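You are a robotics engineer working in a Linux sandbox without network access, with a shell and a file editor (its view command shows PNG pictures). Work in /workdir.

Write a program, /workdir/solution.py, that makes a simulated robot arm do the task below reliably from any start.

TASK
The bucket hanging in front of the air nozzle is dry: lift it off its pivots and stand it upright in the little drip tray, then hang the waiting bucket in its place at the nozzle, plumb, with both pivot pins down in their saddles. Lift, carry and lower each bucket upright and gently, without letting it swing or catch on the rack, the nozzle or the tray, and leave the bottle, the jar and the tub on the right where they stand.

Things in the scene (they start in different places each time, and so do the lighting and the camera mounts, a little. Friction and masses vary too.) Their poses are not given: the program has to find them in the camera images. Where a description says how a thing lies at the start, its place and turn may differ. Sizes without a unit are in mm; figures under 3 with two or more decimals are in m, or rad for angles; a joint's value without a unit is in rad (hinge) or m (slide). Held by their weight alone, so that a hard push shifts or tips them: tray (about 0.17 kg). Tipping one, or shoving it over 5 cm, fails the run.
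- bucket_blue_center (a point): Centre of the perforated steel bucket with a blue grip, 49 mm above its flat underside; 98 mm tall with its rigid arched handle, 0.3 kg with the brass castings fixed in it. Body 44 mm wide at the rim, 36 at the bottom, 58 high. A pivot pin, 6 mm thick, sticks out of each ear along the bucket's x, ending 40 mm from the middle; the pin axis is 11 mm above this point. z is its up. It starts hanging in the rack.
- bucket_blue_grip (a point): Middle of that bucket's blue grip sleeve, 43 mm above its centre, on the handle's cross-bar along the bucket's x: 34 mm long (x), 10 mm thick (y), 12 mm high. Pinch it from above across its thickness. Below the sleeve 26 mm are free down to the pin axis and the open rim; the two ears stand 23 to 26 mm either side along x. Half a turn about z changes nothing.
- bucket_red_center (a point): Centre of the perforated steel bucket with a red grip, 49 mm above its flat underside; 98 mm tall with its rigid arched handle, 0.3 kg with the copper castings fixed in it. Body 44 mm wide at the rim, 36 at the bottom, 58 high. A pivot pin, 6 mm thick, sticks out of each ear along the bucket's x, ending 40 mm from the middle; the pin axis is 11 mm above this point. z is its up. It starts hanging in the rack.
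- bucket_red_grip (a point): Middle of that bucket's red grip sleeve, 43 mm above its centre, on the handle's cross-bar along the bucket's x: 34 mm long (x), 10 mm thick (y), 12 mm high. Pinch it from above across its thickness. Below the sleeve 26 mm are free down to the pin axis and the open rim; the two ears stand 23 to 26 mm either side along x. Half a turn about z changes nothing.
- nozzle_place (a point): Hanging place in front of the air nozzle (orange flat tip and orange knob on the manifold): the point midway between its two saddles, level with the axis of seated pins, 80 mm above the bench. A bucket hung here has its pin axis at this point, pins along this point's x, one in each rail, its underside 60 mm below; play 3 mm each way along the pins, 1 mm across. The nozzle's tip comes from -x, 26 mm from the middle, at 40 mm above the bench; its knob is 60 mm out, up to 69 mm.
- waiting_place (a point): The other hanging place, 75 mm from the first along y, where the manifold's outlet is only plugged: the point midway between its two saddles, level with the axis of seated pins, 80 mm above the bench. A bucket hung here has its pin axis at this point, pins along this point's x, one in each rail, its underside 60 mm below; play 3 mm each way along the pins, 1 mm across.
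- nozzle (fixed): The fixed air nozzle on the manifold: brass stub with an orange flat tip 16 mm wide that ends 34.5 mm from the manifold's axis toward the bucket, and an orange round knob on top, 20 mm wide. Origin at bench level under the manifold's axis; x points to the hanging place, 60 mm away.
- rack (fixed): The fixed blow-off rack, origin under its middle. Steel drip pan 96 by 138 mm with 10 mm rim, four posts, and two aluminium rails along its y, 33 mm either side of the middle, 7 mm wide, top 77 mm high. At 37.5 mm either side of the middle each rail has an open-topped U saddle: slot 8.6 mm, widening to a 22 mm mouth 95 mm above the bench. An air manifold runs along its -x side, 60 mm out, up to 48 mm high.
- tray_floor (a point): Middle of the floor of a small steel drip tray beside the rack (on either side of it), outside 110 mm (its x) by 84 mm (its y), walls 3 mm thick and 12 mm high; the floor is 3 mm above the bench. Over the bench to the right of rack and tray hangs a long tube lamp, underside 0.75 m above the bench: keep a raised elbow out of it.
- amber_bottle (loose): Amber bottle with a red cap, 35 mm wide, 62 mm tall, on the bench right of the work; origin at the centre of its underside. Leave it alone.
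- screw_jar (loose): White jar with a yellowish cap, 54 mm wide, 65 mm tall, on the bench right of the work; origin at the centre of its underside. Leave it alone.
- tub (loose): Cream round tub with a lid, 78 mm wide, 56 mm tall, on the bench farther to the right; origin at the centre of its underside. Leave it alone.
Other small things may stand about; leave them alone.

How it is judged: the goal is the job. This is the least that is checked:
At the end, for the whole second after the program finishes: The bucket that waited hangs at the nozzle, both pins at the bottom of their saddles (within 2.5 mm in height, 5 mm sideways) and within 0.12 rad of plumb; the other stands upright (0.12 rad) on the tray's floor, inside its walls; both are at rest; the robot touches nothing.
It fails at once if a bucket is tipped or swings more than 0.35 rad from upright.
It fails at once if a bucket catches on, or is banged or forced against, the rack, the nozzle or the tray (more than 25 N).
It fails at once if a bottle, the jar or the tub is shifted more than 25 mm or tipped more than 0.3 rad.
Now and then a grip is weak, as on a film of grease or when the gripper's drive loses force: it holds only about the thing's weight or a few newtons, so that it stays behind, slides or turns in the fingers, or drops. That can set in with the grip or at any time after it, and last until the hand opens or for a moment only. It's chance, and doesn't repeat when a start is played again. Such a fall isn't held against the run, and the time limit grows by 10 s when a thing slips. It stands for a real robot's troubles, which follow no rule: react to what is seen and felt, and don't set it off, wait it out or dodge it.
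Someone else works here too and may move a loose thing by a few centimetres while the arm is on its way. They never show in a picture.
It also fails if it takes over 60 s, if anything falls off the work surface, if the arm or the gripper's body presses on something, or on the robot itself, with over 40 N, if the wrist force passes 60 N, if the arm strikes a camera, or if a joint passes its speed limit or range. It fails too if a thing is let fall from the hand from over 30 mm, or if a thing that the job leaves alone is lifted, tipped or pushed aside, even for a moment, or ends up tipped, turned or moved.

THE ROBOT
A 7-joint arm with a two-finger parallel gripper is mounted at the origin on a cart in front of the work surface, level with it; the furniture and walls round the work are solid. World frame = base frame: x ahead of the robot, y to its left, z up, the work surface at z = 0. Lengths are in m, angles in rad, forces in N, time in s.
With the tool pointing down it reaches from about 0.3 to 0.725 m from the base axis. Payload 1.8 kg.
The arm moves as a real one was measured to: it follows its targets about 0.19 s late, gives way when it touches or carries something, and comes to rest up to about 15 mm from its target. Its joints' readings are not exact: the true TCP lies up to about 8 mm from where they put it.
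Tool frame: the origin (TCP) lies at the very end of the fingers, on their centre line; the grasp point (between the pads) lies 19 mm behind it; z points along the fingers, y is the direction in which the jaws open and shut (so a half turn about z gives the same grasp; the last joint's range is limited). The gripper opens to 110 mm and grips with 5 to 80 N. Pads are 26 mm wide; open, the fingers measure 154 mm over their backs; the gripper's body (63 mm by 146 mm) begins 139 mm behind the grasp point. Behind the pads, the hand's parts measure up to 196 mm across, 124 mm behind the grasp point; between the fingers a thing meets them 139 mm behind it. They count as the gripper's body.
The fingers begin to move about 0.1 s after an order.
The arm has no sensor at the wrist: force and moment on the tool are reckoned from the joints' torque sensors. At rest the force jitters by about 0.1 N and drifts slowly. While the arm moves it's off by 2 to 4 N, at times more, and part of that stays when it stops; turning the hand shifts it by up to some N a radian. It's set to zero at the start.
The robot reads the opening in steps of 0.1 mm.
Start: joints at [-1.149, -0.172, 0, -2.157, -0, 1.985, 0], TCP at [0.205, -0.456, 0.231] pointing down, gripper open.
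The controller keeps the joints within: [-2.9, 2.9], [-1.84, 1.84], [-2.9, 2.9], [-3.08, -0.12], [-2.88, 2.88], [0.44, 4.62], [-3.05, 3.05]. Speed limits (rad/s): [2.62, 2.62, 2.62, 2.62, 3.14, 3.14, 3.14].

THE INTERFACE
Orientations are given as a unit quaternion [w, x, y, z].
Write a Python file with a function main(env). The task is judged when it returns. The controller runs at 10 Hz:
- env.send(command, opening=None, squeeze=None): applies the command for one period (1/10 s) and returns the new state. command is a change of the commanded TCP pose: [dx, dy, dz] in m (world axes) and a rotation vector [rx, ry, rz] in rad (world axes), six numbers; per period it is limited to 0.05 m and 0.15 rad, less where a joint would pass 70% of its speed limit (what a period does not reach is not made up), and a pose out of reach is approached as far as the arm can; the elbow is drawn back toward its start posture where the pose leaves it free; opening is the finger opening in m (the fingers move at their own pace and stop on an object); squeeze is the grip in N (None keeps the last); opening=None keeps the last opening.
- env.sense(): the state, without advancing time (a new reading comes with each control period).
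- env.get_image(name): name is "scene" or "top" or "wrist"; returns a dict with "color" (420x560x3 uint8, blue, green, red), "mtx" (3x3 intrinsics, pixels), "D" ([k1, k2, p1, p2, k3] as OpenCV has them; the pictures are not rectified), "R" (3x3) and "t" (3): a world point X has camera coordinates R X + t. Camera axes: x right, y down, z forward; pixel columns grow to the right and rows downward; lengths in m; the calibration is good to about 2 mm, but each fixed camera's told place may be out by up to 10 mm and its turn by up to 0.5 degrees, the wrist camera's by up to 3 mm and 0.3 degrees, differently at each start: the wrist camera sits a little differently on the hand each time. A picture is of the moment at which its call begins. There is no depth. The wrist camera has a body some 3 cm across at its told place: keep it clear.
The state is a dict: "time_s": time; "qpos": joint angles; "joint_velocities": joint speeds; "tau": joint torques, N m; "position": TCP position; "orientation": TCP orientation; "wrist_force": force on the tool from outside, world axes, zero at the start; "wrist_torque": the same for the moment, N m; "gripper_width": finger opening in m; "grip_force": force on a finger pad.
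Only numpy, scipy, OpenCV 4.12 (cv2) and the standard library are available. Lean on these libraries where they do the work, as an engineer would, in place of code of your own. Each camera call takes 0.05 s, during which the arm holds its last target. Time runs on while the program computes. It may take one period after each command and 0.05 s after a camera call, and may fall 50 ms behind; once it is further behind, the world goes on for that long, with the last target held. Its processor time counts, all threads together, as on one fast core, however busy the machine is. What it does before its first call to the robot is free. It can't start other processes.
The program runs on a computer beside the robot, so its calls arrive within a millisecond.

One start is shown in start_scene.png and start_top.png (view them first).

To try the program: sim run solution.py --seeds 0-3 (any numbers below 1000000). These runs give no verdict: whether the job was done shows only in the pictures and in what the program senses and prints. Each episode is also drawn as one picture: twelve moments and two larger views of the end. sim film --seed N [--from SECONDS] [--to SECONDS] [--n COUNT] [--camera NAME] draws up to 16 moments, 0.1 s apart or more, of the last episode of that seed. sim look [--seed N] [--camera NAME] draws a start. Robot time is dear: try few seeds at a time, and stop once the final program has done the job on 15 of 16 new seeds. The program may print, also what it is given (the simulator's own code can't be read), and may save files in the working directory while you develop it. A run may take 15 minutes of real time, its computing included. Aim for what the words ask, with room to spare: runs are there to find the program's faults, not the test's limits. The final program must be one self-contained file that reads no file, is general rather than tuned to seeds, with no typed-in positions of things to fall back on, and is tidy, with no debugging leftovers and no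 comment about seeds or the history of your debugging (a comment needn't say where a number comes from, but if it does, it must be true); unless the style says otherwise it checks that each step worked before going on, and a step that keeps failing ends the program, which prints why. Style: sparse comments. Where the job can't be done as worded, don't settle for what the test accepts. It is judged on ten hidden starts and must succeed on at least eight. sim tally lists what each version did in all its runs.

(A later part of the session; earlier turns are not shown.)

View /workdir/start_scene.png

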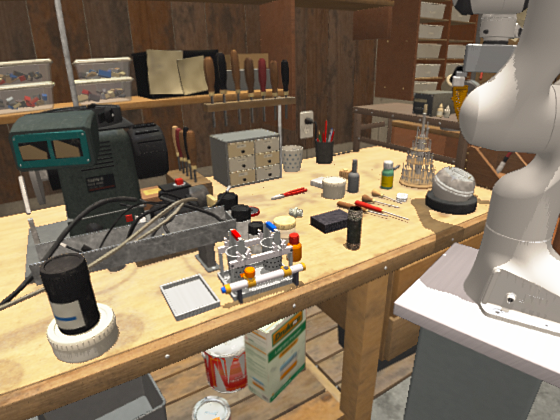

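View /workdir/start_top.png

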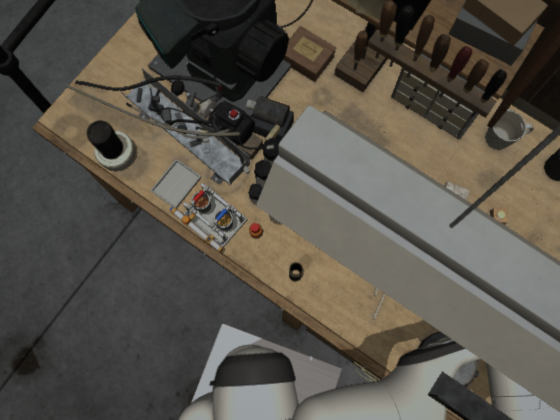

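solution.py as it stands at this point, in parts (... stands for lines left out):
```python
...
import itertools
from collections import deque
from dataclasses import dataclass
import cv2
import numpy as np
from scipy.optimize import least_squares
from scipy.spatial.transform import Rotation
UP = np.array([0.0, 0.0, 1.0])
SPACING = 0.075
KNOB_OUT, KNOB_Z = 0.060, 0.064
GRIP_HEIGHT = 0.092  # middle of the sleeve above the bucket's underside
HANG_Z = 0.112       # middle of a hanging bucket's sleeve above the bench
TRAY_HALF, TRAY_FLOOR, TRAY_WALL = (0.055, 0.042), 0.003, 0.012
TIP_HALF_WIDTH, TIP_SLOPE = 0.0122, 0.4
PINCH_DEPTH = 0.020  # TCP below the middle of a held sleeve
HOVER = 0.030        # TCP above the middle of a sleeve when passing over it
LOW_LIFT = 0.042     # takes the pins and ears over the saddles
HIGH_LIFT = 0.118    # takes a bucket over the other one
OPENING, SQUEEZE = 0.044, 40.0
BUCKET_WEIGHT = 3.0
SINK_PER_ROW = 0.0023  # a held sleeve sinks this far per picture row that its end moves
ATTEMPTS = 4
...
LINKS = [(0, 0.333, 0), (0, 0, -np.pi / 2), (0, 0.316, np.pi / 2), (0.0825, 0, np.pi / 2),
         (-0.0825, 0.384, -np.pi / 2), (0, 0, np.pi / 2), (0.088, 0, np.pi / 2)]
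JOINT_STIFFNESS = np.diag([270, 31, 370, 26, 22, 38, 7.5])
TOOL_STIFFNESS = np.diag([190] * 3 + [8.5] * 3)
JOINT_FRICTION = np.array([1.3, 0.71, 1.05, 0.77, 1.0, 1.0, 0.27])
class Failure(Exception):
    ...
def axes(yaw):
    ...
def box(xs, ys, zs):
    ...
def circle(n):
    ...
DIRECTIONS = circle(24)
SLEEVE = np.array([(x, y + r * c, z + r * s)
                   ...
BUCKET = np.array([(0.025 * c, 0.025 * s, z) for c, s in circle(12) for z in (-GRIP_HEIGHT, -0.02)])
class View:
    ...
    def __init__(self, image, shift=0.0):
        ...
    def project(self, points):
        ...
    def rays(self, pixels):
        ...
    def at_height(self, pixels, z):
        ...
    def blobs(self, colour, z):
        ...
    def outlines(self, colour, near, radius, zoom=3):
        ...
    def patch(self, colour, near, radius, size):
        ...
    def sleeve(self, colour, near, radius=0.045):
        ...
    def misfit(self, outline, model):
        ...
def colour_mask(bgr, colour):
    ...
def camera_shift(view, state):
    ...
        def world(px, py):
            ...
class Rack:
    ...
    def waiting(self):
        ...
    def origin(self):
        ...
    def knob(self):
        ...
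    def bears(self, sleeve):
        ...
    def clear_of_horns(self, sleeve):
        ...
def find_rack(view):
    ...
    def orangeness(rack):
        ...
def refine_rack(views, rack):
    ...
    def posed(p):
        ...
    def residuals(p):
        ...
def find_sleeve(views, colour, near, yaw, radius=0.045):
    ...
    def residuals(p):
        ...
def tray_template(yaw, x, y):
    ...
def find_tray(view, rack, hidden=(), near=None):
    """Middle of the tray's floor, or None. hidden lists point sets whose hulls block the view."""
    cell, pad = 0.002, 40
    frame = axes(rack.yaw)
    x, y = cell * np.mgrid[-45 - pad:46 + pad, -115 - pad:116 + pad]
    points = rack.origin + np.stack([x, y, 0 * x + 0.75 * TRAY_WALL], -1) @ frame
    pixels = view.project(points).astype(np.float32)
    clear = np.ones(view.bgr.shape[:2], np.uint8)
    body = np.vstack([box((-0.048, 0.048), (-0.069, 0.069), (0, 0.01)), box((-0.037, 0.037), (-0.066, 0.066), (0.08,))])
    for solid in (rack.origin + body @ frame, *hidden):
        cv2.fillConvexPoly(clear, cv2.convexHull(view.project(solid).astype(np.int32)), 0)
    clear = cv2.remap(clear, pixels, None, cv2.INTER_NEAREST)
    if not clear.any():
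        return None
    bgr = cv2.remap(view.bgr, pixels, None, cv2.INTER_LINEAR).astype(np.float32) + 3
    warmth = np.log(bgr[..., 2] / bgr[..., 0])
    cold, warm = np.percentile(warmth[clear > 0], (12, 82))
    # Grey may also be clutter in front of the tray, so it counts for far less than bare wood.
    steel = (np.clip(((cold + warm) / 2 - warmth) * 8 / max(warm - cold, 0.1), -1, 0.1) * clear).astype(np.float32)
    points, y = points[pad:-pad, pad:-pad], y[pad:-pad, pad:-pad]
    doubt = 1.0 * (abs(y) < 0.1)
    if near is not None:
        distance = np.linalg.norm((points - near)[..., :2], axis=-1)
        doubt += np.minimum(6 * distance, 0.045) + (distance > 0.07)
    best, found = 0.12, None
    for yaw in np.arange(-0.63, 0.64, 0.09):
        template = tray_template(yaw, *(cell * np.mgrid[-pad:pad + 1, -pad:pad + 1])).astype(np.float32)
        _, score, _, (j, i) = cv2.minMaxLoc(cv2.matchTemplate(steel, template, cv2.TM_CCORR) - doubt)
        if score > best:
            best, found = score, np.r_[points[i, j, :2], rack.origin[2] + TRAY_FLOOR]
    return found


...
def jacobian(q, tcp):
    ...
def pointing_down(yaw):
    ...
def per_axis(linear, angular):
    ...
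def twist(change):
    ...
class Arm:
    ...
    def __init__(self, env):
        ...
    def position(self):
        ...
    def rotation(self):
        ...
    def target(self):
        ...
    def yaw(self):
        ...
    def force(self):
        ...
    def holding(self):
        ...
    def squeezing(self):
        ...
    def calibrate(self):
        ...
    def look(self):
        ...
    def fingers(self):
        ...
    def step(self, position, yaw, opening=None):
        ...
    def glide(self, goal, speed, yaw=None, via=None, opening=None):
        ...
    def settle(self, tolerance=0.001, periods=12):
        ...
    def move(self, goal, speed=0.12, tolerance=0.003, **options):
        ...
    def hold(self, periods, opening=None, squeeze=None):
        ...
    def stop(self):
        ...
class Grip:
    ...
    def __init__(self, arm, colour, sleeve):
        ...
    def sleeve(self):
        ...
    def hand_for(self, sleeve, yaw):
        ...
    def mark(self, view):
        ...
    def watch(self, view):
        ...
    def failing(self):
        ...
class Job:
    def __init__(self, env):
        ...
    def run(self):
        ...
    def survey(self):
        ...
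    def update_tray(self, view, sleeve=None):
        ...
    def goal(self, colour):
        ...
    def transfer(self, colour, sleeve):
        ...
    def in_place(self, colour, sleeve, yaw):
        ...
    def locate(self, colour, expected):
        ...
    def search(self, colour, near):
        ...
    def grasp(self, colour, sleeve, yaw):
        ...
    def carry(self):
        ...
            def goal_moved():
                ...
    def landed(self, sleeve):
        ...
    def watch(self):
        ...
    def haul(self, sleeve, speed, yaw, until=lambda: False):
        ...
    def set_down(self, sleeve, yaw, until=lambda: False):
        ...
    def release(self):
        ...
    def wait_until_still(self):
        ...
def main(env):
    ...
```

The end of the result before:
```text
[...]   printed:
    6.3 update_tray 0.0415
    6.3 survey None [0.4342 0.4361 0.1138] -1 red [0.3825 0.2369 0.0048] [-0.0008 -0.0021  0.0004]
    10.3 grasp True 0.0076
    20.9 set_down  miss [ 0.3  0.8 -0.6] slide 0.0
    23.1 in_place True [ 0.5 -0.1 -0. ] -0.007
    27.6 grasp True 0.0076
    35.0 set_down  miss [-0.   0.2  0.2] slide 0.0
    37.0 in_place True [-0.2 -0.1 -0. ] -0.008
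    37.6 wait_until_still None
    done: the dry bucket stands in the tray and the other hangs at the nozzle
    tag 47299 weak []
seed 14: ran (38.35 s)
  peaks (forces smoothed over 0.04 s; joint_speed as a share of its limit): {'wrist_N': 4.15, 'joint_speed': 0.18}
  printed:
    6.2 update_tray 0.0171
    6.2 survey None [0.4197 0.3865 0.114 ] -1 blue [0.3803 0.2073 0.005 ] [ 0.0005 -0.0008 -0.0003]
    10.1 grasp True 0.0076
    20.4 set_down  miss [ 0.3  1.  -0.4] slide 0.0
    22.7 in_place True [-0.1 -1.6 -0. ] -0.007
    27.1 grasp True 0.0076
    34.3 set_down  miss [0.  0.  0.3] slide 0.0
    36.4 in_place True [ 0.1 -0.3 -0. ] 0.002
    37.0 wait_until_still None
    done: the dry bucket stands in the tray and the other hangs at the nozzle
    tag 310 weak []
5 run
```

```bash
cd /workdir; sed -i 's/(distance > 0.07)/(distance > 0.09)/' solution.py
cat > faults.txt <<'E'
_F = {}
Arm.squeezing = True
def fault(j, ph, k):
    if 'carry' in ph and not _F.get('over'): _F['on'] = 1; return dict(opening=0.0104)
    if _F.get('on'): _F['over'] = 1
    return k
E
cat solution.py wrap.txt faults.txt > devf.py; sim run devf.py --seeds 15; cat solution.py
```

```bash
cd /workdir; sed -n 255,420p solution.py; awk 'length>120' solution.py
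```

```text
seed 15: ran (51.15 s)
  peaks (forces smoothed over 0.04 s; joint_speed as a share of its limit): {'wrist_N': 5.21, 'joint_speed': 0.17}
  printed:
    6.5 update_tray 0.0122
    6.5 survey None [0.4034 0.2438 0.1166] 1 red [0.4538 0.4016 0.0076] [-0.0007  0.0026  0.0012]
    10.2 grasp True 0.0076
    the red bucket slipped or snagged while being lifted
    14.4 set_down  miss [  0.4   0.6 -11.1] slide 0.026
    18.7 in_place False [   9.8 -165.7   16.8] -0.007
    the red bucket is not in place yet
    22.8 grasp True 0.0076
    32.9 set_down  miss [0.7 0.3 0.7] slide 0.0
    35.2 in_place True [ 0.8 -0.3 -0. ] -0.011
    39.5 grasp True 0.0076
    47.1 set_down  miss [ 0.3  0.  -0.4] slide 0.0
    49.2 in_place True [ 0.2 -0.4 -0. ] -0.007
    49.8 wait_until_still None
    done: the dry bucket stands in the tray and the other hangs at the nozzle
    tag 11863 weak [(10.5, 0), (10.6, 0), (10.8, 0), (10.8, 0), (10.9, 0), (11.1, 0), (11.2, 0), (11.3, 0)]
seed 15 drawn, picture: /workdir/pics/film_36_15.png
1 run
"""Move the dry bucket from the nozzle to the drip tray, then hang the waiting one in its place."""
import itertools
from collections import deque
from dataclasses import dataclass

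import cv2
import numpy as np
from scipy.optimize import least_squares
from scipy.spatial.transform import Rotation

UP = np.array([0.0, 0.0, 1.0])
SPACING = 0.075
KNOB_OUT, KNOB_Z = 0.060, 0.064
GRIP_HEIGHT = 0.092  # middle of the sleeve above the bucket's underside
HANG_Z = 0.112       # middle of a hanging bucket's sleeve above the bench
TRAY_HALF, TRAY_FLOOR, TRAY_WALL = (0.055, 0.042), 0.003, 0.012
TIP_HALF_WIDTH, TIP_SLOPE = 0.0122, 0.4
PINCH_DEPTH = 0.020  # TCP below the middle of a held sleeve
HOVER = 0.030        # TCP above the middle of a sleeve when passing over it
LOW_LIFT = 0.042     # takes the pins and ears over the saddles
HIGH_LIFT = 0.118    # takes a bucket over the other one
OPENING, SQUEEZE = 0.044, 40.0
BUCKET_WEIGHT = 3.0
SINK_PER_ROW = 0.0023  # a held sleeve sinks this far per picture row that its end moves
ATTEMPTS = 4

# Modified DH rows (a, d, alpha), and stiffness and friction fitted to the arm's recorded motion.
LINKS = [(0, 0.333, 0), (0, 0, -np.pi / 2), (0, 0.316, np.pi / 2), (0.0825, 0, np.pi / 2),
         (-0.0825, 0.384, -np.pi / 2), (0, 0, np.pi / 2), (0.088, 0, np.pi / 2)]
JOINT_STIFFNESS = np.diag([270, 31, 370, 26, 22, 38, 7.5])
TOOL_STIFFNESS = np.diag([190] * 3 + [8.5] * 3)
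JOINT_FRICTION = np.array([1.3, 0.71, 1.05, 0.77, 1.0, 1.0, 0.27])


class Failure(Exception):
    """The job cannot go on."""


def axes(yaw):
    c, s = np.cos(yaw), np.sin(yaw)
    return np.array([[c, s, 0.0], [-s, c, 0.0], UP])


def box(xs, ys, zs):
    return np.array(list(itertools.product(xs, ys, zs)))


def circle(n):
    a = np.arange(n) * 2 * np.pi / n
    return np.c_[np.cos(a), np.sin(a)]


DIRECTIONS = circle(24)
SLEEVE = np.array([(x, y + r * c, z + r * s)
                   for x, r in ((-0.017, 0.002), (-0.015, 0.004), (0.015, 0.004), (0.017, 0.002))
                   for y in (-0.001, 0.001) for z in (-0.002, 0.002) for c, s in circle(12)])
BUCKET = np.array([(0.025 * c, 0.025 * s, z) for c, s in circle(12) for z in (-GRIP_HEIGHT, -0.02)])


# ---------------------------------------------------------------- vision

class View:
    """A calibrated picture; shift corrects the camera's told place."""

    def __init__(self, image, shift=0.0):
        self.bgr, self.K, self.D, self.R = (np.asarray(image[k]) for k in ("color", "mtx", "D", "R"))
        self.eye = -self.R.T @ image["t"] + shift

    def project(self, points):
        c = (points - self.eye) @ self.R.T
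        x = c[..., :2] / c[..., 2:]
        x = x * (1 + self.D[0] * np.minimum((x * x).sum(-1, keepdims=True), 3.0))
        return x * np.diag(self.K)[:2] + self.K[:2, 2]

    def rays(self, pixels):
        x = cv2.undistortPoints(np.array(pixels, float).reshape(-1, 1, 2), self.K, self.D)[:, 0]
        return np.c_[x, np.ones(len(x))] @ self.R

    def at_height(self, pixels, z):
        d = self.rays(pixels)
        return self.eye + d * (z - self.eye[2]) / d[:, 2:]

    def blobs(self, colour, z):
        n, _, stats, centres = cv2.connectedComponentsWithStats(colour_mask(self.bgr, colour))
        return [self.at_height(centres[i], z)[0] for i in range(1, n) if stats[i, 4] >= 12]

    def outlines(self, colour, near, radius, zoom=3):
        """Sub-pixel outlines of the patches of a colour around a world point."""
        centre = self.project(near)
        reach = radius * self.K[0, 0] / np.linalg.norm(near - self.eye)
        (u0, v0), (u1, v1) = np.clip([centre - reach, centre + reach], 0, self.bgr.shape[1::-1]).astype(int)
        if u1 <= u0 or v1 <= v0:
            return []
        patch = cv2.resize(self.bgr[v0:v1, u0:u1], None, fx=zoom, fy=zoom)
        kernel = cv2.getStructuringElement(cv2.MORPH_ELLIPSE, (2 * zoom + 1,) * 2)
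        mask = cv2.morphologyEx(colour_mask(patch, colour), cv2.MORPH_OPEN, kernel)
        contours, _ = cv2.findContours(mask, cv2.RETR_EXTERNAL, cv2.CHAIN_APPROX_SIMPLE)
        return [(c[:, 0] + 0.5) / zoom - 0.5 + (u0, v0) for c in contours]

    def patch(self, colour, near, radius, size):
        """Outline, centre and heading of the patch most like size = (long, short), or None."""
        best, found = 0.55, None
        for outline in self.outlines(colour, near, radius):
            centre, (a, b), angle = cv2.minAreaRect(self.at_height(outline, near[2])[:, :2].astype(np.float32))
            cost = 2 * abs(max(a, b) / size[0] - 1) + 0.7 * abs(min(a, b) / size[1] - 1)
            if cost < best:
                best, found = cost, (outline, np.r_[centre, near[2]], np.radians(angle + 90 * (b > a)))
        return found

    def sleeve(self, colour, near, radius=0.045):
        return self.patch(colour, near, radius, (0.035, 0.011))

    def misfit(self, outline, model):
        """Pixel gaps all round between an outline and a convex model's silhouette."""
        gap = (self.project(model) @ DIRECTIONS.T).max(0) - (outline @ DIRECTIONS.T).max(0)
        return gap - 0.8 * gap.mean()  # thresholding grows or shrinks an outline evenly


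def colour_mask(bgr, colour):
    hsv = cv2.cvtColor(bgr, cv2.COLOR_BGR2HSV)
    hues, saturation = {"red": ([(0, 3), (170, 180)], 125), "blue": ([(100, 124)], 105),
                        "finger": ([(8, 28)], 150)}[colour]
    return np.bitwise_or.reduce([cv2.inRange(hsv, (a, saturation, 30), (b, 255, 255)) for a, b in hues])


def camera_shift(view, state):
    """Correction of the wrist camera's place, in tool axes, from where it sees the open fingertips."""
    cell = 0.0002
    tool = Rotation.from_quat(state["orientation"], scalar_first=True).as_matrix()
    x, y = np.mgrid[-0.004:0.022:cell, -0.008:0.012:cell]
    rows, gaps = [], []
    for side in (-1, 1):
        def world(px, py):
            return state["position"] + np.stack([px, side * (state["gripper_width"] / 2 + py), 0 * px], -1) @ tool.T
        patch = cv2.remap(view.bgr, view.project(world(x, y)).astype(np.float32), None, cv2.INTER_LINEAR)
        patch = cv2.GaussianBlur(patch, None, 2)
        mask = cv2.morphologyEx(colour_mask(patch, "finger"), cv2.MORPH_OPEN, np.ones((5, 5))) > 0
        inner = int(np.median(mask[10:50].argmax(1)))
        if not 8 < inner < 72:
            return None
        slope = np.linalg.norm(np.gradient(patch[10:50].mean(0), axis=0), axis=1)
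        inner += slope[inner - 7:inner + 8].argmax() - 7
        columns = np.arange(inner + 7, inner + 20)
        front = np.median(mask[:, columns].argmin(0) + TIP_SLOPE * (columns - inner))
        ray = view.rays(view.project(world(x[0, 0] + cell * front, y[0, inner])))[0]
        rows.append(np.eye(3) - np.outer(ray, ray) / (ray @ ray))
        gaps.append(rows[-1] @ (world(TIP_HALF_WIDTH, 0.0) - view.eye))
    shift = np.linalg.lstsq(np.vstack(rows), np.hstack(gaps), rcond=None)[0]
    return shift @ tool if np.linalg.norm(shift) < 0.007 else None


@dataclass
class Rack:
    seat: np.ndarray  # middle of the sleeve of a bucket hanging at the nozzle
    yaw: float
    side: float       # sign of the waiting place along the rack's y
    dry: str
    wet: str

    @property
    def waiting(self):
        return self.seat + self.side * SPACING * axes(self.yaw)[1]

    @property
    def origin(self):
        return (self.seat + self.waiting) / 2 - HANG_Z * UP

    @property
    def knob(self):
        return self.seat + np.array([-KNOB_OUT, 0, KNOB_Z - HANG_Z]) @ axes(self.yaw)

    def bears(self, sleeve):
        """Whether a bucket with its sleeve here has its pins on the rails."""
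        return (abs(axes(self.yaw) @ (sleeve - self.origin) - HANG_Z * UP) < (0.006, 0.07, 0.005)).all()

    def clear_of_horns(self, sleeve):
        """The nearest point from which pins can rise without meeting a saddle's flared mouth from below."""
        y = axes(self.yaw)[1]
        for place in (self.seat, self.waiting):
            aside = (sleeve - place) @ y
            if self.bears(sleeve) and 0.008 < abs(aside) < 0.022:
                return sleeve + (np.copysign(0.022, aside) - aside) * y
        return sleeve


def find_rack(view):
    """The rack, from two sleeves hanging side by side and the knob before one of them, or None."""
    sleeves = [[part for blob in view.blobs(colour, HANG_Z) if (part := view.sleeve(colour, blob, 0.028))]
               for colour in ("red", "blue")]
    best, pair = 0.015, None
    for (_, red, a), (_, blue, b) in itertools.product(*sleeves):
        d = red - blue
        cost = abs(np.linalg.norm(d) - SPACING) + 0.3 * (abs(axes(a)[0] @ d) + abs(axes(b)[0] @ d))
        if cost < best:
            best, pair = cost, {"red": red, "blue": blue}
    if pair is None:
        return None
    guesses = []
    for (dry, wet), side in itertools.product(itertools.permutations(pair), (-1, 1)):
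        y = side * (pair[wet] - pair[dry])
        guesses.append(Rack(pair[dry], np.arctan2(-y[0], y[1]), side, dry, wet))

    def orangeness(rack):
        pixels = view.project(rack.knob + box(*[np.linspace(-0.005, 0.005, 5)] * 2, (0.004,)))
        b, g, r = cv2.remap(view.bgr, pixels[None].astype(np.float32), None, cv2.INTER_LINEAR)[0].T + 5.0
        return np.mean((1 - b / r) * (g > 1.2 * b))

    return max(guesses, key=orangeness)


def refine_rack(views, rack):
    """Fit the rack to both sleeves' outlines in all views, or None if they don't agree."""
    seen = [(view, i, view.sleeve(colour, near, 0.055)) for view in views
            for i, (colour, near) in enumerate(((rack.dry, rack.seat), (rack.wet, rack.waiting)))]
    if not all(part for _, _, part in seen):
        return None

    def posed(p):
        return Rack(p[:3], p[3], rack.side, rack.dry, rack.wet)

    def residuals(p):
        places, sleeve = (p[:3], posed(p).waiting), SLEEVE @ axes(p[3])
        return np.hstack([view.misfit(part[0], sleeve + places[i]) for view, i, part in seen])

    fit = least_squares(residuals, np.r_[rack.seat, rack.yaw], loss="soft_l1", x_scale=[1, 1, 1, 20], max_nfev=40)
    return posed(fit.x) if np.median(abs(fit.fun)) < 1.5 else None


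def find_sleeve(views, colour, near, yaw, radius=0.045):
    """Middle and heading of a sleeve, or None. With one view its height is taken as near's."""
    seen = [(view, view.sleeve(colour, near, radius)) for view in views]
    if not all(part for _, part in seen):
        return None
    _, centre, heading = seen[-1][1]
    heading = yaw + (heading - yaw + np.pi / 2) % np.pi - np.pi / 2
    hold = 1e4 if len(views) == 1 else 0.0

    def residuals(p):
        model = SLEEVE @ axes(p[3]) + p[:3]
        return np.hstack([view.misfit(part[0], model) for view, part in seen] + [hold * (p[2] - near[2])])

    fit = least_squares(residuals, np.r_[centre, heading], loss="soft_l1", x_scale=[1, 1, 1, 50], max_nfev=25)
    return (fit.x[:3], fit.x[3]) if np.median(abs(fit.fun)) < 1.5 else None


def tray_template(yaw, x, y):
    """Rewards steel just inside the tray's outline and wood just outside it."""
    c, s = np.cos(yaw), np.sin(yaw)
    out = np.maximum(abs(c * x + s * y) - TRAY_HALF[0], abs(c * y - s * x) - TRAY_HALF[1])
    template = np.where(abs(out) < 0.009, np.clip(-out / 0.002, -1, 1), 0.15 * (out < 0))
    return (template / np.where(template > 0, template[template > 0].sum(), -template[template < 0].sum()) / 2)


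def find_tray(view, rack, hidden=(), near=None):
    """Middle of the tray's floor, or None. hidden lists point sets whose hulls block the view."""
    cell, pad = 0.002, 40
    frame = axes(rack.yaw)
    x, y = cell * np.mgrid[-45 - pad:46 + pad, -115 - pad:116 + pad]
    points = rack.origin + np.stack([x, y, 0 * x + 0.75 * TRAY_WALL], -1) @ frame
    pixels = view.project(points).astype(np.float32)
    clear = np.ones(view.bgr.shape[:2], np.uint8)
    body = np.vstack([box((-0.048, 0.048), (-0.069, 0.069), (0, 0.01)), box((-0.037, 0.037), (-0.066, 0.066), (0.08,))])
    for solid in (rack.origin + body @ frame, *hidden):
        cv2.fillConvexPoly(clear, cv2.convexHull(view.project(solid).astype(np.int32)), 0)
    clear = cv2.remap(clear, pixels, None, cv2.INTER_NEAREST)
    if not clear.any():
        return None
    bgr = cv2.remap(view.bgr, pixels, None, cv2.INTER_LINEAR).astype(np.float32) + 3
    warmth = np.log(bgr[..., 2] / bgr[..., 0])
    cold, warm = np.percentile(warmth[clear > 0], (12, 82))
    # Grey may also be clutter in front of the tray, so it counts for far less than bare wood.
    steel = (np.clip(((cold + warm) / 2 - warmth) * 8 / max(warm - cold, 0.1), -1, 0.1) * clear).astype(np.float32)
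    points, y = points[pad:-pad, pad:-pad], y[pad:-pad, pad:-pad]
    doubt = 1.0 * (abs(y) < 0.1)
    if near is not None:
        distance = np.linalg.norm((points - near)[..., :2], axis=-1)
        doubt += np.minimum(6 * distance, 0.045) + (distance > 0.09)
    best, found = 0.12, None
    for yaw in np.arange(-0.63, 0.64, 0.09):
        template = tray_template(yaw, *(cell * np.mgrid[-pad:pad + 1, -pad:pad + 1])).astype(np.float32)
        _, score, _, (j, i) = cv2.minMaxLoc(cv2.matchTemplate(steel, template, cv2.TM_CCORR) - doubt)
        if score > best:
            best, found = score, np.r_[points[i, j, :2], rack.origin[2] + TRAY_FLOOR]
    return found


# ---------------------------------------------------------------- motion

def jacobian(q, tcp):
    frame, columns = np.eye(4), []
    for (a, d, alpha), angle in zip(LINKS, q):
        ca, sa, c, s = np.cos(alpha), np.sin(alpha), np.cos(angle), np.sin(angle)
        frame = frame @ [[c, -s, 0, a], [s * ca, c * ca, -sa, -sa * d], [s * sa, c * sa, ca, ca * d], [0, 0, 0, 1]]
        columns.append(np.r_[np.cross(frame[:3, 2], tcp - frame[:3, 3]), frame[:3, 2]])
    return np.array(columns).T


def pointing_down(yaw):
    return Rotation.from_euler("xz", [np.pi, yaw])


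def per_axis(linear, angular):
    return np.repeat([linear, angular], 3)


def twist(change):
    return np.r_[change[:3], 0, 0, change[3]]
< truncated lines 329-404 >
...e

    def glide(self, goal, speed, yaw=None, via=None, opening=None):
        """Ease to a goal, straight or curving toward via, yielding after each period."""
        start = self.targets[-1]
        end = np.r_[goal, start[3] if yaw is None else yaw]
        middle = (start + end) / 2
        if via is not None:
            middle[:3] = via
        length = np.linalg.norm((middle - start)[:3]) + np.linalg.norm((end - middle)[:3])
        duration = max(length / speed, np.sqrt(length / 0.06), abs(end[3] - start[3]) / 0.6, 0.1)
        for u in np.linspace(0, 1, int(np.ceil(duration * 10)) + 1)[1:]:
            u = u * u * (3 - 2 * u)
            pose = (1 - u) ** 2 * start + 2 * u * (1 - u) * middle + u * u * end
            self.step(pose[:3], pose[3], opening)
            yield

    def settle(self, tolerance=0.001, periods=12):
        for i in range(periods):
            self.step(self.target, self.yaw)
            if i >= 2 and np.linalg.norm((self.target - self.position) * (1, 1, 0.6)) < tolerance:
                return

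    def move(self, goal, speed=0.12, tolerance=0.003, **options):
        for _ in self.glide(goal, speed, **options):
            pass
        self.settle(tolerance)

    def hold(self, periods, opening=None, squeeze=None):
        self.squeeze = squeeze or self.squeeze
        for _ in range(periods):
            self.state = self.env.send(np.zeros(6), opening=opening, squeeze=self.squeeze)

    def stop(self):
        """Give up the rest of a vertical move and stay at the present height."""
        self.targets.extend([np.r_[self.target[:2], self.position[2], self.yaw]] * 5)


# ---------------------------------------------------------------- the job

class Grip:
    """A bucket in the fingers, watched for sliding."""

    def __init__(self, arm, colour, sleeve):
        self.arm, self.colour = arm, colour
        self.offset = axes(arm.yaw) @ (sleeve - arm.position) * (1, 0, 1)
        self.slide, self.slips = 0.0, 0
        self.weak_since = None
        self.first_mark = self.mark(arm.look())

    @property
    def sleeve(self):
        return self.arm.position + self.offset @ axes(self.arm.yaw) - self.slide * UP

    def hand_for(self, sleeve, yaw):
        return sleeve - self.offset @ axes(yaw) + self.slide * UP

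    def mark(self, view):
        """Picture row of the sleeve's end, which shows beyond the pads, or None."""
        outlines = view.outlines(self.colour, self.sleeve + 0.012 * axes(self.arm.yaw)[0], 0.02)
        if not outlines:
            return None
        return max(outlines, key=lambda o: cv2.contourArea(o.astype(np.float32)))[:, 1].min()

    def watch(self, view):
        mark = self.mark(view)
        if mark is None or self.first_mark is None:
            return
        sunk = np.clip((self.first_mark - mark) * SINK_PER_ROW, 0.0, 0.026)
        if abs(sunk - self.slide) > 0.0025:
            self.slips += 1 if sunk > self.slide else -1
            self.slide = sunk
            self.arm.squeeze = 1.5 * SQUEEZE

    def failing(self):
        """Whether the bucket has slid far, keeps sliding, or is no longer squeezed."""
        now = self.arm.state["time_s"]
        self.weak_since = None if self.arm.squeezing else self.weak_since or now
        return self.slide > 0.011 or self.slips > 1 or now - (self.weak_since or now) > 0.15


class Job:
    def __init__(self, env):
        self.env = env
        self.arm = Arm(env)
        self.rack = self.tray = self.grip = None

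    def run(self):
        self.survey()
        self.transfer(self.rack.dry, self.rack.seat)
        self.transfer(self.rack.wet, self.rack.waiting)
        self.wait_until_still()

    def survey(self):
        arm = self.arm
        for name in ("top", "scene") * 2:
            overview = View(self.env.get_image(name))
            if rough := find_rack(overview):
                break
        else:
            raise Failure("the fixed cameras do not show the two buckets in the rack")
        self.tray = find_tray(overview, rough)
        back = -0.035 * axes(rough.yaw)[0]
        goal = rough.waiting + back + 0.09 * UP
        bend = (arm.position + goal) / 2
        bend[:2] *= 1.15 * np.linalg.norm(arm.position[:2]) / np.linalg.norm(bend[:2])
        bend[2] = arm.position[2]
        arm.move(goal, 0.25, yaw=rough.yaw, via=bend)
        for attempt in range(ATTEMPTS):
            arm.calibrate()
            first = arm.look()
            rack = find_rack(first) or rough
            arm.move(rack.seat + back + (HOVER + 0.012) * UP, yaw=rack.yaw, opening=OPENING)
            second = arm.look()
            self.rack = refine_rack([first, second], rack)
            if self.rack:
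                self.update_tray(second)
                if self.tray is not None:
                    return
            arm.move(goal + 0.3 * (attempt + 1) * back)
        raise Failure("the wrist camera cannot locate the " + ("tray" if self.rack else "rack"))

    def update_tray(self, view, sleeve=None):
        """Find the tray again, ignoring the bucket whose sleeve is given."""
        hidden = self.arm.fingers() + ([] if sleeve is None else [sleeve + BUCKET])
        found = find_tray(view, self.rack, hidden, self.tray)
        if found is not None:
            self.tray = found

    def goal(self, colour):
        rack, x = self.rack, axes(self.rack.yaw)[0]
        if colour == rack.wet:
            return rack.seat
        # In a tray that lies far back, use the nearer part: the pins must clear what stands behind it.
        return self.tray - np.clip((self.tray - rack.seat) @ x, 0, 0.014) * x + GRIP_HEIGHT * UP

    def transfer(self, colour, sleeve):
        yaw = self.rack.yaw
        for _ in range(ATTEMPTS):
            expected = self.carry() if self.grasp(colour, sleeve, yaw) else sleeve
            self.release()
            sleeve, yaw = self.locate(colour, expected)
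            if self.in_place(colour, sleeve, yaw):
                return
            print(f"the {colour} bucket is not in place yet")
        raise Failure(f"the {colour} bucket could not be put in place in {ATTEMPTS} attempts")

    def in_place(self, colour, sleeve, yaw):
        rack, frame = self.rack, axes(self.rack.yaw)
        if colour == rack.dry:
            x, y, z = frame @ (sleeve - self.tray)
            return np.hypot(x / 0.027, y / 0.017) < 1 and abs(z - GRIP_HEIGHT) < 0.006
        return (abs(frame @ (sleeve - rack.seat)) < (0.004, 0.0025, 0.005)).all() and abs(yaw - rack.yaw) < 0.09

    def locate(self, colour, expected):
        """Confirm a sleeve where it is expected, or else search for it and triangulate it."""
        arm, rack = self.arm, self.rack
        arm.settle(0.003)
        view = arm.look()
        found = expected is not None and find_sleeve([view], colour, expected, rack.yaw)
        if not found or np.linalg.norm(found[0] - expected) > 0.003:
            view, found = self.search(colour, np.r_[arm.target[:2], rack.seat[2] - 0.01])
        if colour == rack.dry:
            self.update_tray(view, found[0])
        return found

    def search(self, colour, near):
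        arm, rack = self.arm, self.rack
        height = max(arm.target[2], rack.seat[2] + HOVER + 0.02)
        for _ in range(3):
            views = []
            for back in (0.02, 0.06):
                arm.move(np.r_[near[:2], height] - back * axes(rack.yaw)[0], yaw=rack.yaw)
                views.append(arm.look())
            for z in (HANG_Z - 0.01, HANG_Z + 0.03, 0.025):
                found = find_sleeve(views, colour, np.r_[near[:2], rack.origin[2] + z], rack.yaw, 0.13)
                if found and found[0][2] - rack.origin[2] < GRIP_HEIGHT - 0.015:
                    raise Failure(f"the {colour} bucket has tipped over")
                if found:
                    return views[-1], found
            near = near - 0.02 * axes(rack.yaw)[0]
        raise Failure(f"the {colour} bucket is nowhere to be seen upright")

    def grasp(self, colour, sleeve, yaw):
        arm, rack = self.arm, self.rack
        if rack.bears(sleeve) and abs(yaw - rack.yaw) < 0.07:
            yaw, sleeve = rack.yaw, np.r_[sleeve[:2], rack.seat[2]]
        above = np.r_[sleeve[:2], max(sleeve[2], rack.seat[2]) + HOVER]
        if np.linalg.norm(arm.target - above) > 0.004 or abs(arm.yaw - yaw) > 0.01:
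            arm.move(above, yaw=yaw)
        found = find_sleeve([arm.look()], colour, sleeve, yaw)
        if not found or np.linalg.norm(found[0] - sleeve) > 0.008:
            return False
        sleeve, free = found[0], arm.force
        for _ in arm.glide(sleeve - PINCH_DEPTH * UP, 0.04, yaw):
            if arm.force[2] - free[2] > 9:
                arm.stop()
                print("the fingers met something on the way down")
                return False
        arm.settle(0.001)
        for opening in (0.026, 0.018, 0.014, 0.012, 0.010):
            arm.step(arm.target, yaw, opening)
        arm.hold(2, 0.0, 10.0)
        arm.hold(3, 0.0, SQUEEZE)
        if not (arm.holding and arm.squeezing):
            print(f"no firm grip on the {colour} bucket")
            return False
        self.grip = Grip(arm, colour, sleeve)
        return True

    def carry(self):
        """Take the held bucket to its goal, or back if the grip fails; return where it landed, if known."""
        arm, rack, grip = self.arm, self.rack, self.grip
        colour, start, yaw = grip.colour, grip.sleeve, arm.yaw
        outward = (rack.seat - rack.waiting) / SPACING
        # Stay low, between the rails, unless the other bucket is in the way.
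        low = rack.bears(start) and (self.goal(colour) - rack.seat) @ outward >= 0
        height = rack.seat[2] + (LOW_LIFT if low else HIGH_LIFT)
        clear = rack.clear_of_horns(start)
        arm.load = BUCKET_WEIGHT
        for point, speed in ((start + 0.003 * UP, 0.006), (clear + 0.003 * UP, 0.015),
                             (clear + LOW_LIFT * UP, 0.03), (np.r_[clear[:2], height], 0.07)):
            if not self.haul(point, speed, yaw, until=grip.failing):
                print(f"the {colour} bucket slipped or snagged while being lifted")
                self.set_down(clear, yaw)
                return self.landed(clear)
        way_out = [rack.seat + 0.06 * outward] if low and colour == rack.dry else []
        for _ in range(ATTEMPTS):
            goal = self.goal(colour)

            def goal_moved():
                return np.linalg.norm(self.goal(colour) - goal) > 0.007

            if not all(self.haul(np.r_[p[:2], height], 0.055 if low else 0.1, rack.yaw) for p in way_out + [goal]):
                if arm.holding:
                    raise Failure(f"the {colour} bucket ran into something")
                print(f"the {colour} bucket was dropped")
                return None
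            if self.set_down(goal, rack.yaw, until=goal_moved):
                return self.landed(goal)
            print("the tray has moved")
            way_out, height = [], max(arm.target[2] + PINCH_DEPTH - grip.slide, goal[2] + 0.025)
            self.haul(np.r_[goal[:2], height], 0.04, rack.yaw)
        raise Failure("the tray keeps moving")

    def landed(self, sleeve):
        """The given place if the bucket was felt to land at its height, else None."""
        tolerance = 0.003 if self.rack.bears(sleeve) else 0.005
        return sleeve if self.arm.holding and abs(self.grip.sleeve[2] - sleeve[2]) < tolerance else None

    def watch(self):
        view = self.arm.look()
        self.grip.watch(view)
        if self.grip.colour == self.rack.dry:
            self.update_tray(view, self.grip.sleeve)

    def haul(self, sleeve, speed, yaw, until=lambda: False):
        """Move the held sleeve to a point; False if the bucket is lost or snags, or until() comes true."""
        arm = self.arm
        free, goal = arm.force, self.grip.hand_for(sleeve, yaw)
        if np.linalg.norm(goal - arm.target) < 0.001 and yaw == arm.yaw:
            return True
        for i, _ in enumerate(arm.glide(goal, speed, yaw)):
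            if not arm.holding or np.linalg.norm(arm.force - free) > 12:
                arm.stop()
                return False
            if i % 3 == 2:
                self.watch()
            if until():
                return False
        return True

    def set_down(self, sleeve, yaw, until=lambda: False):
        """Lower the bucket until its support is felt; False if until() comes true first."""
        arm, grip = self.arm, self.grip
        into_rack = self.rack.bears(sleeve)
        if arm.holding and grip.sleeve[2] > sleeve[2] + 0.05:
            self.haul(sleeve + (LOW_LIFT if into_rack else 0.022) * UP, 0.075, yaw, until)
        if arm.holding and not until():
            arm.settle(0.0008 if into_rack else 0.004, periods=3 if grip.failing() else 10)
        forces, integrals = deque([arm.force[2]], maxlen=12), deque([arm.integral], maxlen=5)
        speed = 0.0
        for i in itertools.count():
            hand = grip.hand_for(sleeve, yaw)
            gap, support = arm.target[2] - hand[2], arm.force[2] - np.median(forces)
            stalled = arm.position[2] > arm.targets[1][2] + 0.0005
            if not arm.holding or gap < -0.012 or support > 7 or (gap < 0 and stalled and support > 3.5):
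                break
            if until():
                return False
            forces.append(arm.force[2])
            integrals.append(arm.integral)
            speed = min(speed + 0.008, np.clip(2 * gap, 0.009, 0.028))
            arm.step(np.r_[hand[:2], arm.target[2] - 0.1 * speed], yaw)
            if i % 4 == 0 and gap > 0.004:
                self.watch()
        arm.stop()
        arm.load, arm.integral = 0.0, integrals[0]  # forget what wound up against the support
        arm.step(arm.target, yaw)
        return True

    def release(self):
        """Part the fingers slowly, so that the bucket is not set swinging, and rise clear."""
        arm = self.arm
        arm.load = 0.0
        if arm.holding:
            arm.hold(1, 0.0, 8.0)
            for opening in (0.0095, 0.0105, 0.0115, 0.013, 0.018):
                arm.hold(1, opening)
        arm.hold(2, OPENING)
        arm.stop()
        for _ in arm.glide(np.r_[arm.target[:2], max(self.rack.seat[2] + HOVER, arm.target[2])], 0.06):
            pass

    def wait_until_still(self):
        arm, rack = self.arm, self.rack
        seen = deque(maxlen=4)
        for _ in range(20):
            arm.hold(1)
            if found := find_sleeve([arm.look()], rack.wet, rack.seat, rack.yaw):
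                seen.append(found[0] @ axes(rack.yaw)[1])
            if len(seen) == 4 and np.ptp(seen) < 0.0003:
                return
        raise Failure("the bucket at the nozzle does not come to rest")


def main(env):
    cv2.setNumThreads(1)
    try:
        Job(env).run()
        print("done: the dry bucket stands in the tray and the other hangs at the nozzle")
    except Failure as failure:
        print("stopped:", failure)
```

```text
    """Middle of the tray's floor, or None. hidden lists point sets whose hulls block the view."""
    cell, pad = 0.002, 40
    frame = axes(rack.yaw)
    x, y = cell * np.mgrid[-45 - pad:46 + pad, -115 - pad:116 + pad]
    points = rack.origin + np.stack([x, y, 0 * x + 0.75 * TRAY_WALL], -1) @ frame
    pixels = view.project(points).astype(np.float32)
    clear = np.ones(view.bgr.shape[:2], np.uint8)
    body = np.vstack([box((-0.048, 0.048), (-0.069, 0.069), (0, 0.01)), box((-0.037, 0.037), (-0.066, 0.066), (0.08,))])
    for solid in (rack.origin + body @ frame, *hidden):
        cv2.fillConvexPoly(clear, cv2.convexHull(view.project(solid).astype(np.int32)), 0)
    clear = cv2.remap(clear, pixels, None, cv2.INTER_NEAREST)
    if not clear.any():
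        return None
    bgr = cv2.remap(view.bgr, pixels, None, cv2.INTER_LINEAR).astype(np.float32) + 3
    warmth = np.log(bgr[..., 2] / bgr[..., 0])
    cold, warm = np.percentile(warmth[clear > 0], (12, 82))
    # Grey may also be clutter in front of the tray, so it counts for far less than bare wood.
    steel = (np.clip(((cold + warm) / 2 - warmth) * 8 / max(warm - cold, 0.1), -1, 0.1) * clear).astype(np.float32)
    points, y = points[pad:-pad, pad:-pad], y[pad:-pad, pad:-pad]
    doubt = 1.0 * (abs(y) < 0.1)
    if near is not None:
        distance = np.linalg.norm((points - near)[..., :2], axis=-1)
        doubt += np.minimum(6 * distance, 0.045) + (distance > 0.09)
    best, found = 0.12, None
    for yaw in np.arange(-0.63, 0.64, 0.09):
        template = tray_template(yaw, *(cell * np.mgrid[-pad:pad + 1, -pad:pad + 1])).astype(np.float32)
        _, score, _, (j, i) = cv2.minMaxLoc(cv2.matchTemplate(steel, template, cv2.TM_CCORR) - doubt)
        if score > best:
            best, found = score, np.r_[points[i, j, :2], rack.origin[2] + TRAY_FLOOR]
    return found


# ---------------------------------------------------------------- motion

def jacobian(q, tcp):
    frame, columns = np.eye(4), []
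    for (a, d, alpha), angle in zip(LINKS, q):
        ca, sa, c, s = np.cos(alpha), np.sin(alpha), np.cos(angle), np.sin(angle)
        frame = frame @ [[c, -s, 0, a], [s * ca, c * ca, -sa, -sa * d], [s * sa, c * sa, ca, ca * d], [0, 0, 0, 1]]
        columns.append(np.r_[np.cross(frame[:3, 2], tcp - frame[:3, 3]), frame[:3, 2]])
    return np.array(columns).T


def pointing_down(yaw):
    return Rotation.from_euler("xz", [np.pi, yaw])


def per_axis(linear, angular):
    return np.repeat([linear, angular], 3)


def twist(change):
    return np.r_[change[:3], 0, 0, change[3]]


class Arm:
    """Servos the downward-pointing hand along (x, y, z, yaw) targets despite lag, sag and stiction."""

    def __init__(self, env):
        self.env = env
        self.state = env.sense()
        self.sent = self.position, self.rotation
        x = self.rotation.apply([1, 0, 0])
        self.targets = deque([np.r_[self.position, np.arctan2(x[1], x[0])]] * 5, maxlen=5)
        self.integral, self.breakaway = np.zeros(6), np.zeros(7)
        self.load, self.squeeze = 0.0, SQUEEZE
        self.mount = None
        self.calibrate()

    @property
    def position(self):
        return np.array(self.state["position"])

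    @property
    def rotation(self):
        return Rotation.from_quat(self.state["orientation"], scalar_first=True)

    @property
    def target(self):
        return self.targets[-1][:3]

    @property
    def yaw(self):
        return self.targets[-1][3]

    @property
    def force(self):
        return np.array(self.state["wrist_force"])

    @property
    def holding(self):
        return 0.002 < self.state["gripper_width"] < 0.015

    @property
    def squeezing(self):
        return self.state["grip_force"] > 0.4 * SQUEEZE

    def calibrate(self):
        if self.mount is None:
            self.mount = camera_shift(View(self.env.get_image("wrist")), self.state)

    def look(self):
        return View(self.env.get_image("wrist"), 0.0 if self.mount is None else self.rotation.apply(self.mount))

    def fingers(self):
        half = self.state["gripper_width"] / 2
        finger = np.vstack([box((-0.016, 0.016), (half - 0.002, half + back), (z,))
                            for back, z in ((0.005, 0.002), (0.025, -0.05), (0.04, -0.15))])
        return [self.position + self.rotation.apply(finger * (1, side, 1)) for side in (-1, 1)]

    def step(self, position, yaw, opening=None):
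        self.targets.append(np.r_[position, yaw])
        before, due, after, previous, newest = self.targets
        advance = twist(newest - previous)
        J = jacobian(self.state["qpos"], self.position)
        error = np.r_[due[:3] - self.position, (pointing_down(due[3]) * self.rotation.inv()).as_rotvec()]
        error = np.clip(error, -per_axis(0.004, 0.03), per_axis(0.004, 0.03))
        speed_error = twist(after - before) / 0.2 - J @ self.state["joint_velocities"]
        self.integral = np.clip(self.integral + per_axis(0.3, 0.13) * error,
                                -per_axis(0.02, 0.08), per_axis(0.02, 0.08))
        # Each joint is pre-loaded to just under its friction, in the direction it has to go next.
        urge = np.linalg.pinv(J) @ (500 * advance + per_axis(90, 25) * error)
        self.breakaway = np.clip(self.breakaway + urge, -1, 1)
        torque = 0.75 * JOINT_FRICTION * self.breakaway + 0.7 * self.load * J[2]
        give = J @ np.linalg.solve(JOINT_STIFFNESS + J.T @ TOOL_STIFFNESS @ J, torque)
        offset = 0.3 * advance + per_axis(0.45, 0.55) * error + 0.06 * speed_error + self.integral + give
        pose = newest[:3] + offset[:3], Rotation.from_rotvec(offset[3:]) * pointing_down(newest[3])
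        command = np.r_[pose[0] - self.sent[0], (pose[1] * self.sent[1].inv()).as_rotvec()]
        self.state, self.sent = self.env.send(command, opening=opening, squeeze=self.squeeze), pose

    def glide(self, goal, speed, yaw=None, via=None, opening=None):
        """Ease to a goal, straight or curving toward via, yielding after each period."""
        start = self.targets[-1]
        end = np.r_[goal, start[3] if yaw is None else yaw]
        middle = (start + end) / 2
        if via is not None:
            middle[:3] = via
        length = np.linalg.norm((middle - start)[:3]) + np.linalg.norm((end - middle)[:3])
        duration = max(length / speed, np.sqrt(length / 0.06), abs(end[3] - start[3]) / 0.6, 0.1)
        for u in np.linspace(0, 1, int(np.ceil(duration * 10)) + 1)[1:]:
            u = u * u * (3 - 2 * u)
            pose = (1 - u) ** 2 * start + 2 * u * (1 - u) * middle + u * u * end
            self.step(pose[:3], pose[3], opening)
            yield

    def settle(self, tolerance=0.001, periods=12):
        for i in range(periods):
            self.step(self.target, self.yaw)
            if i >= 2 and np.linalg.norm((self.target - self.position) * (1, 1, 0.6)) < tolerance:
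                return

    def move(self, goal, speed=0.12, tolerance=0.003, **options):
        for _ in self.glide(goal, speed, **options):
            pass
        self.settle(tolerance)

    def hold(self, periods, opening=None, squeeze=None):
        self.squeeze = squeeze or self.squeeze
        for _ in range(periods):
            self.state = self.env.send(np.zeros(6), opening=opening, squeeze=self.squeeze)

    def stop(self):
        """Give up the rest of a vertical move and stay at the present height."""
        self.targets.extend([np.r_[self.target[:2], self.position[2], self.yaw]] * 5)
```

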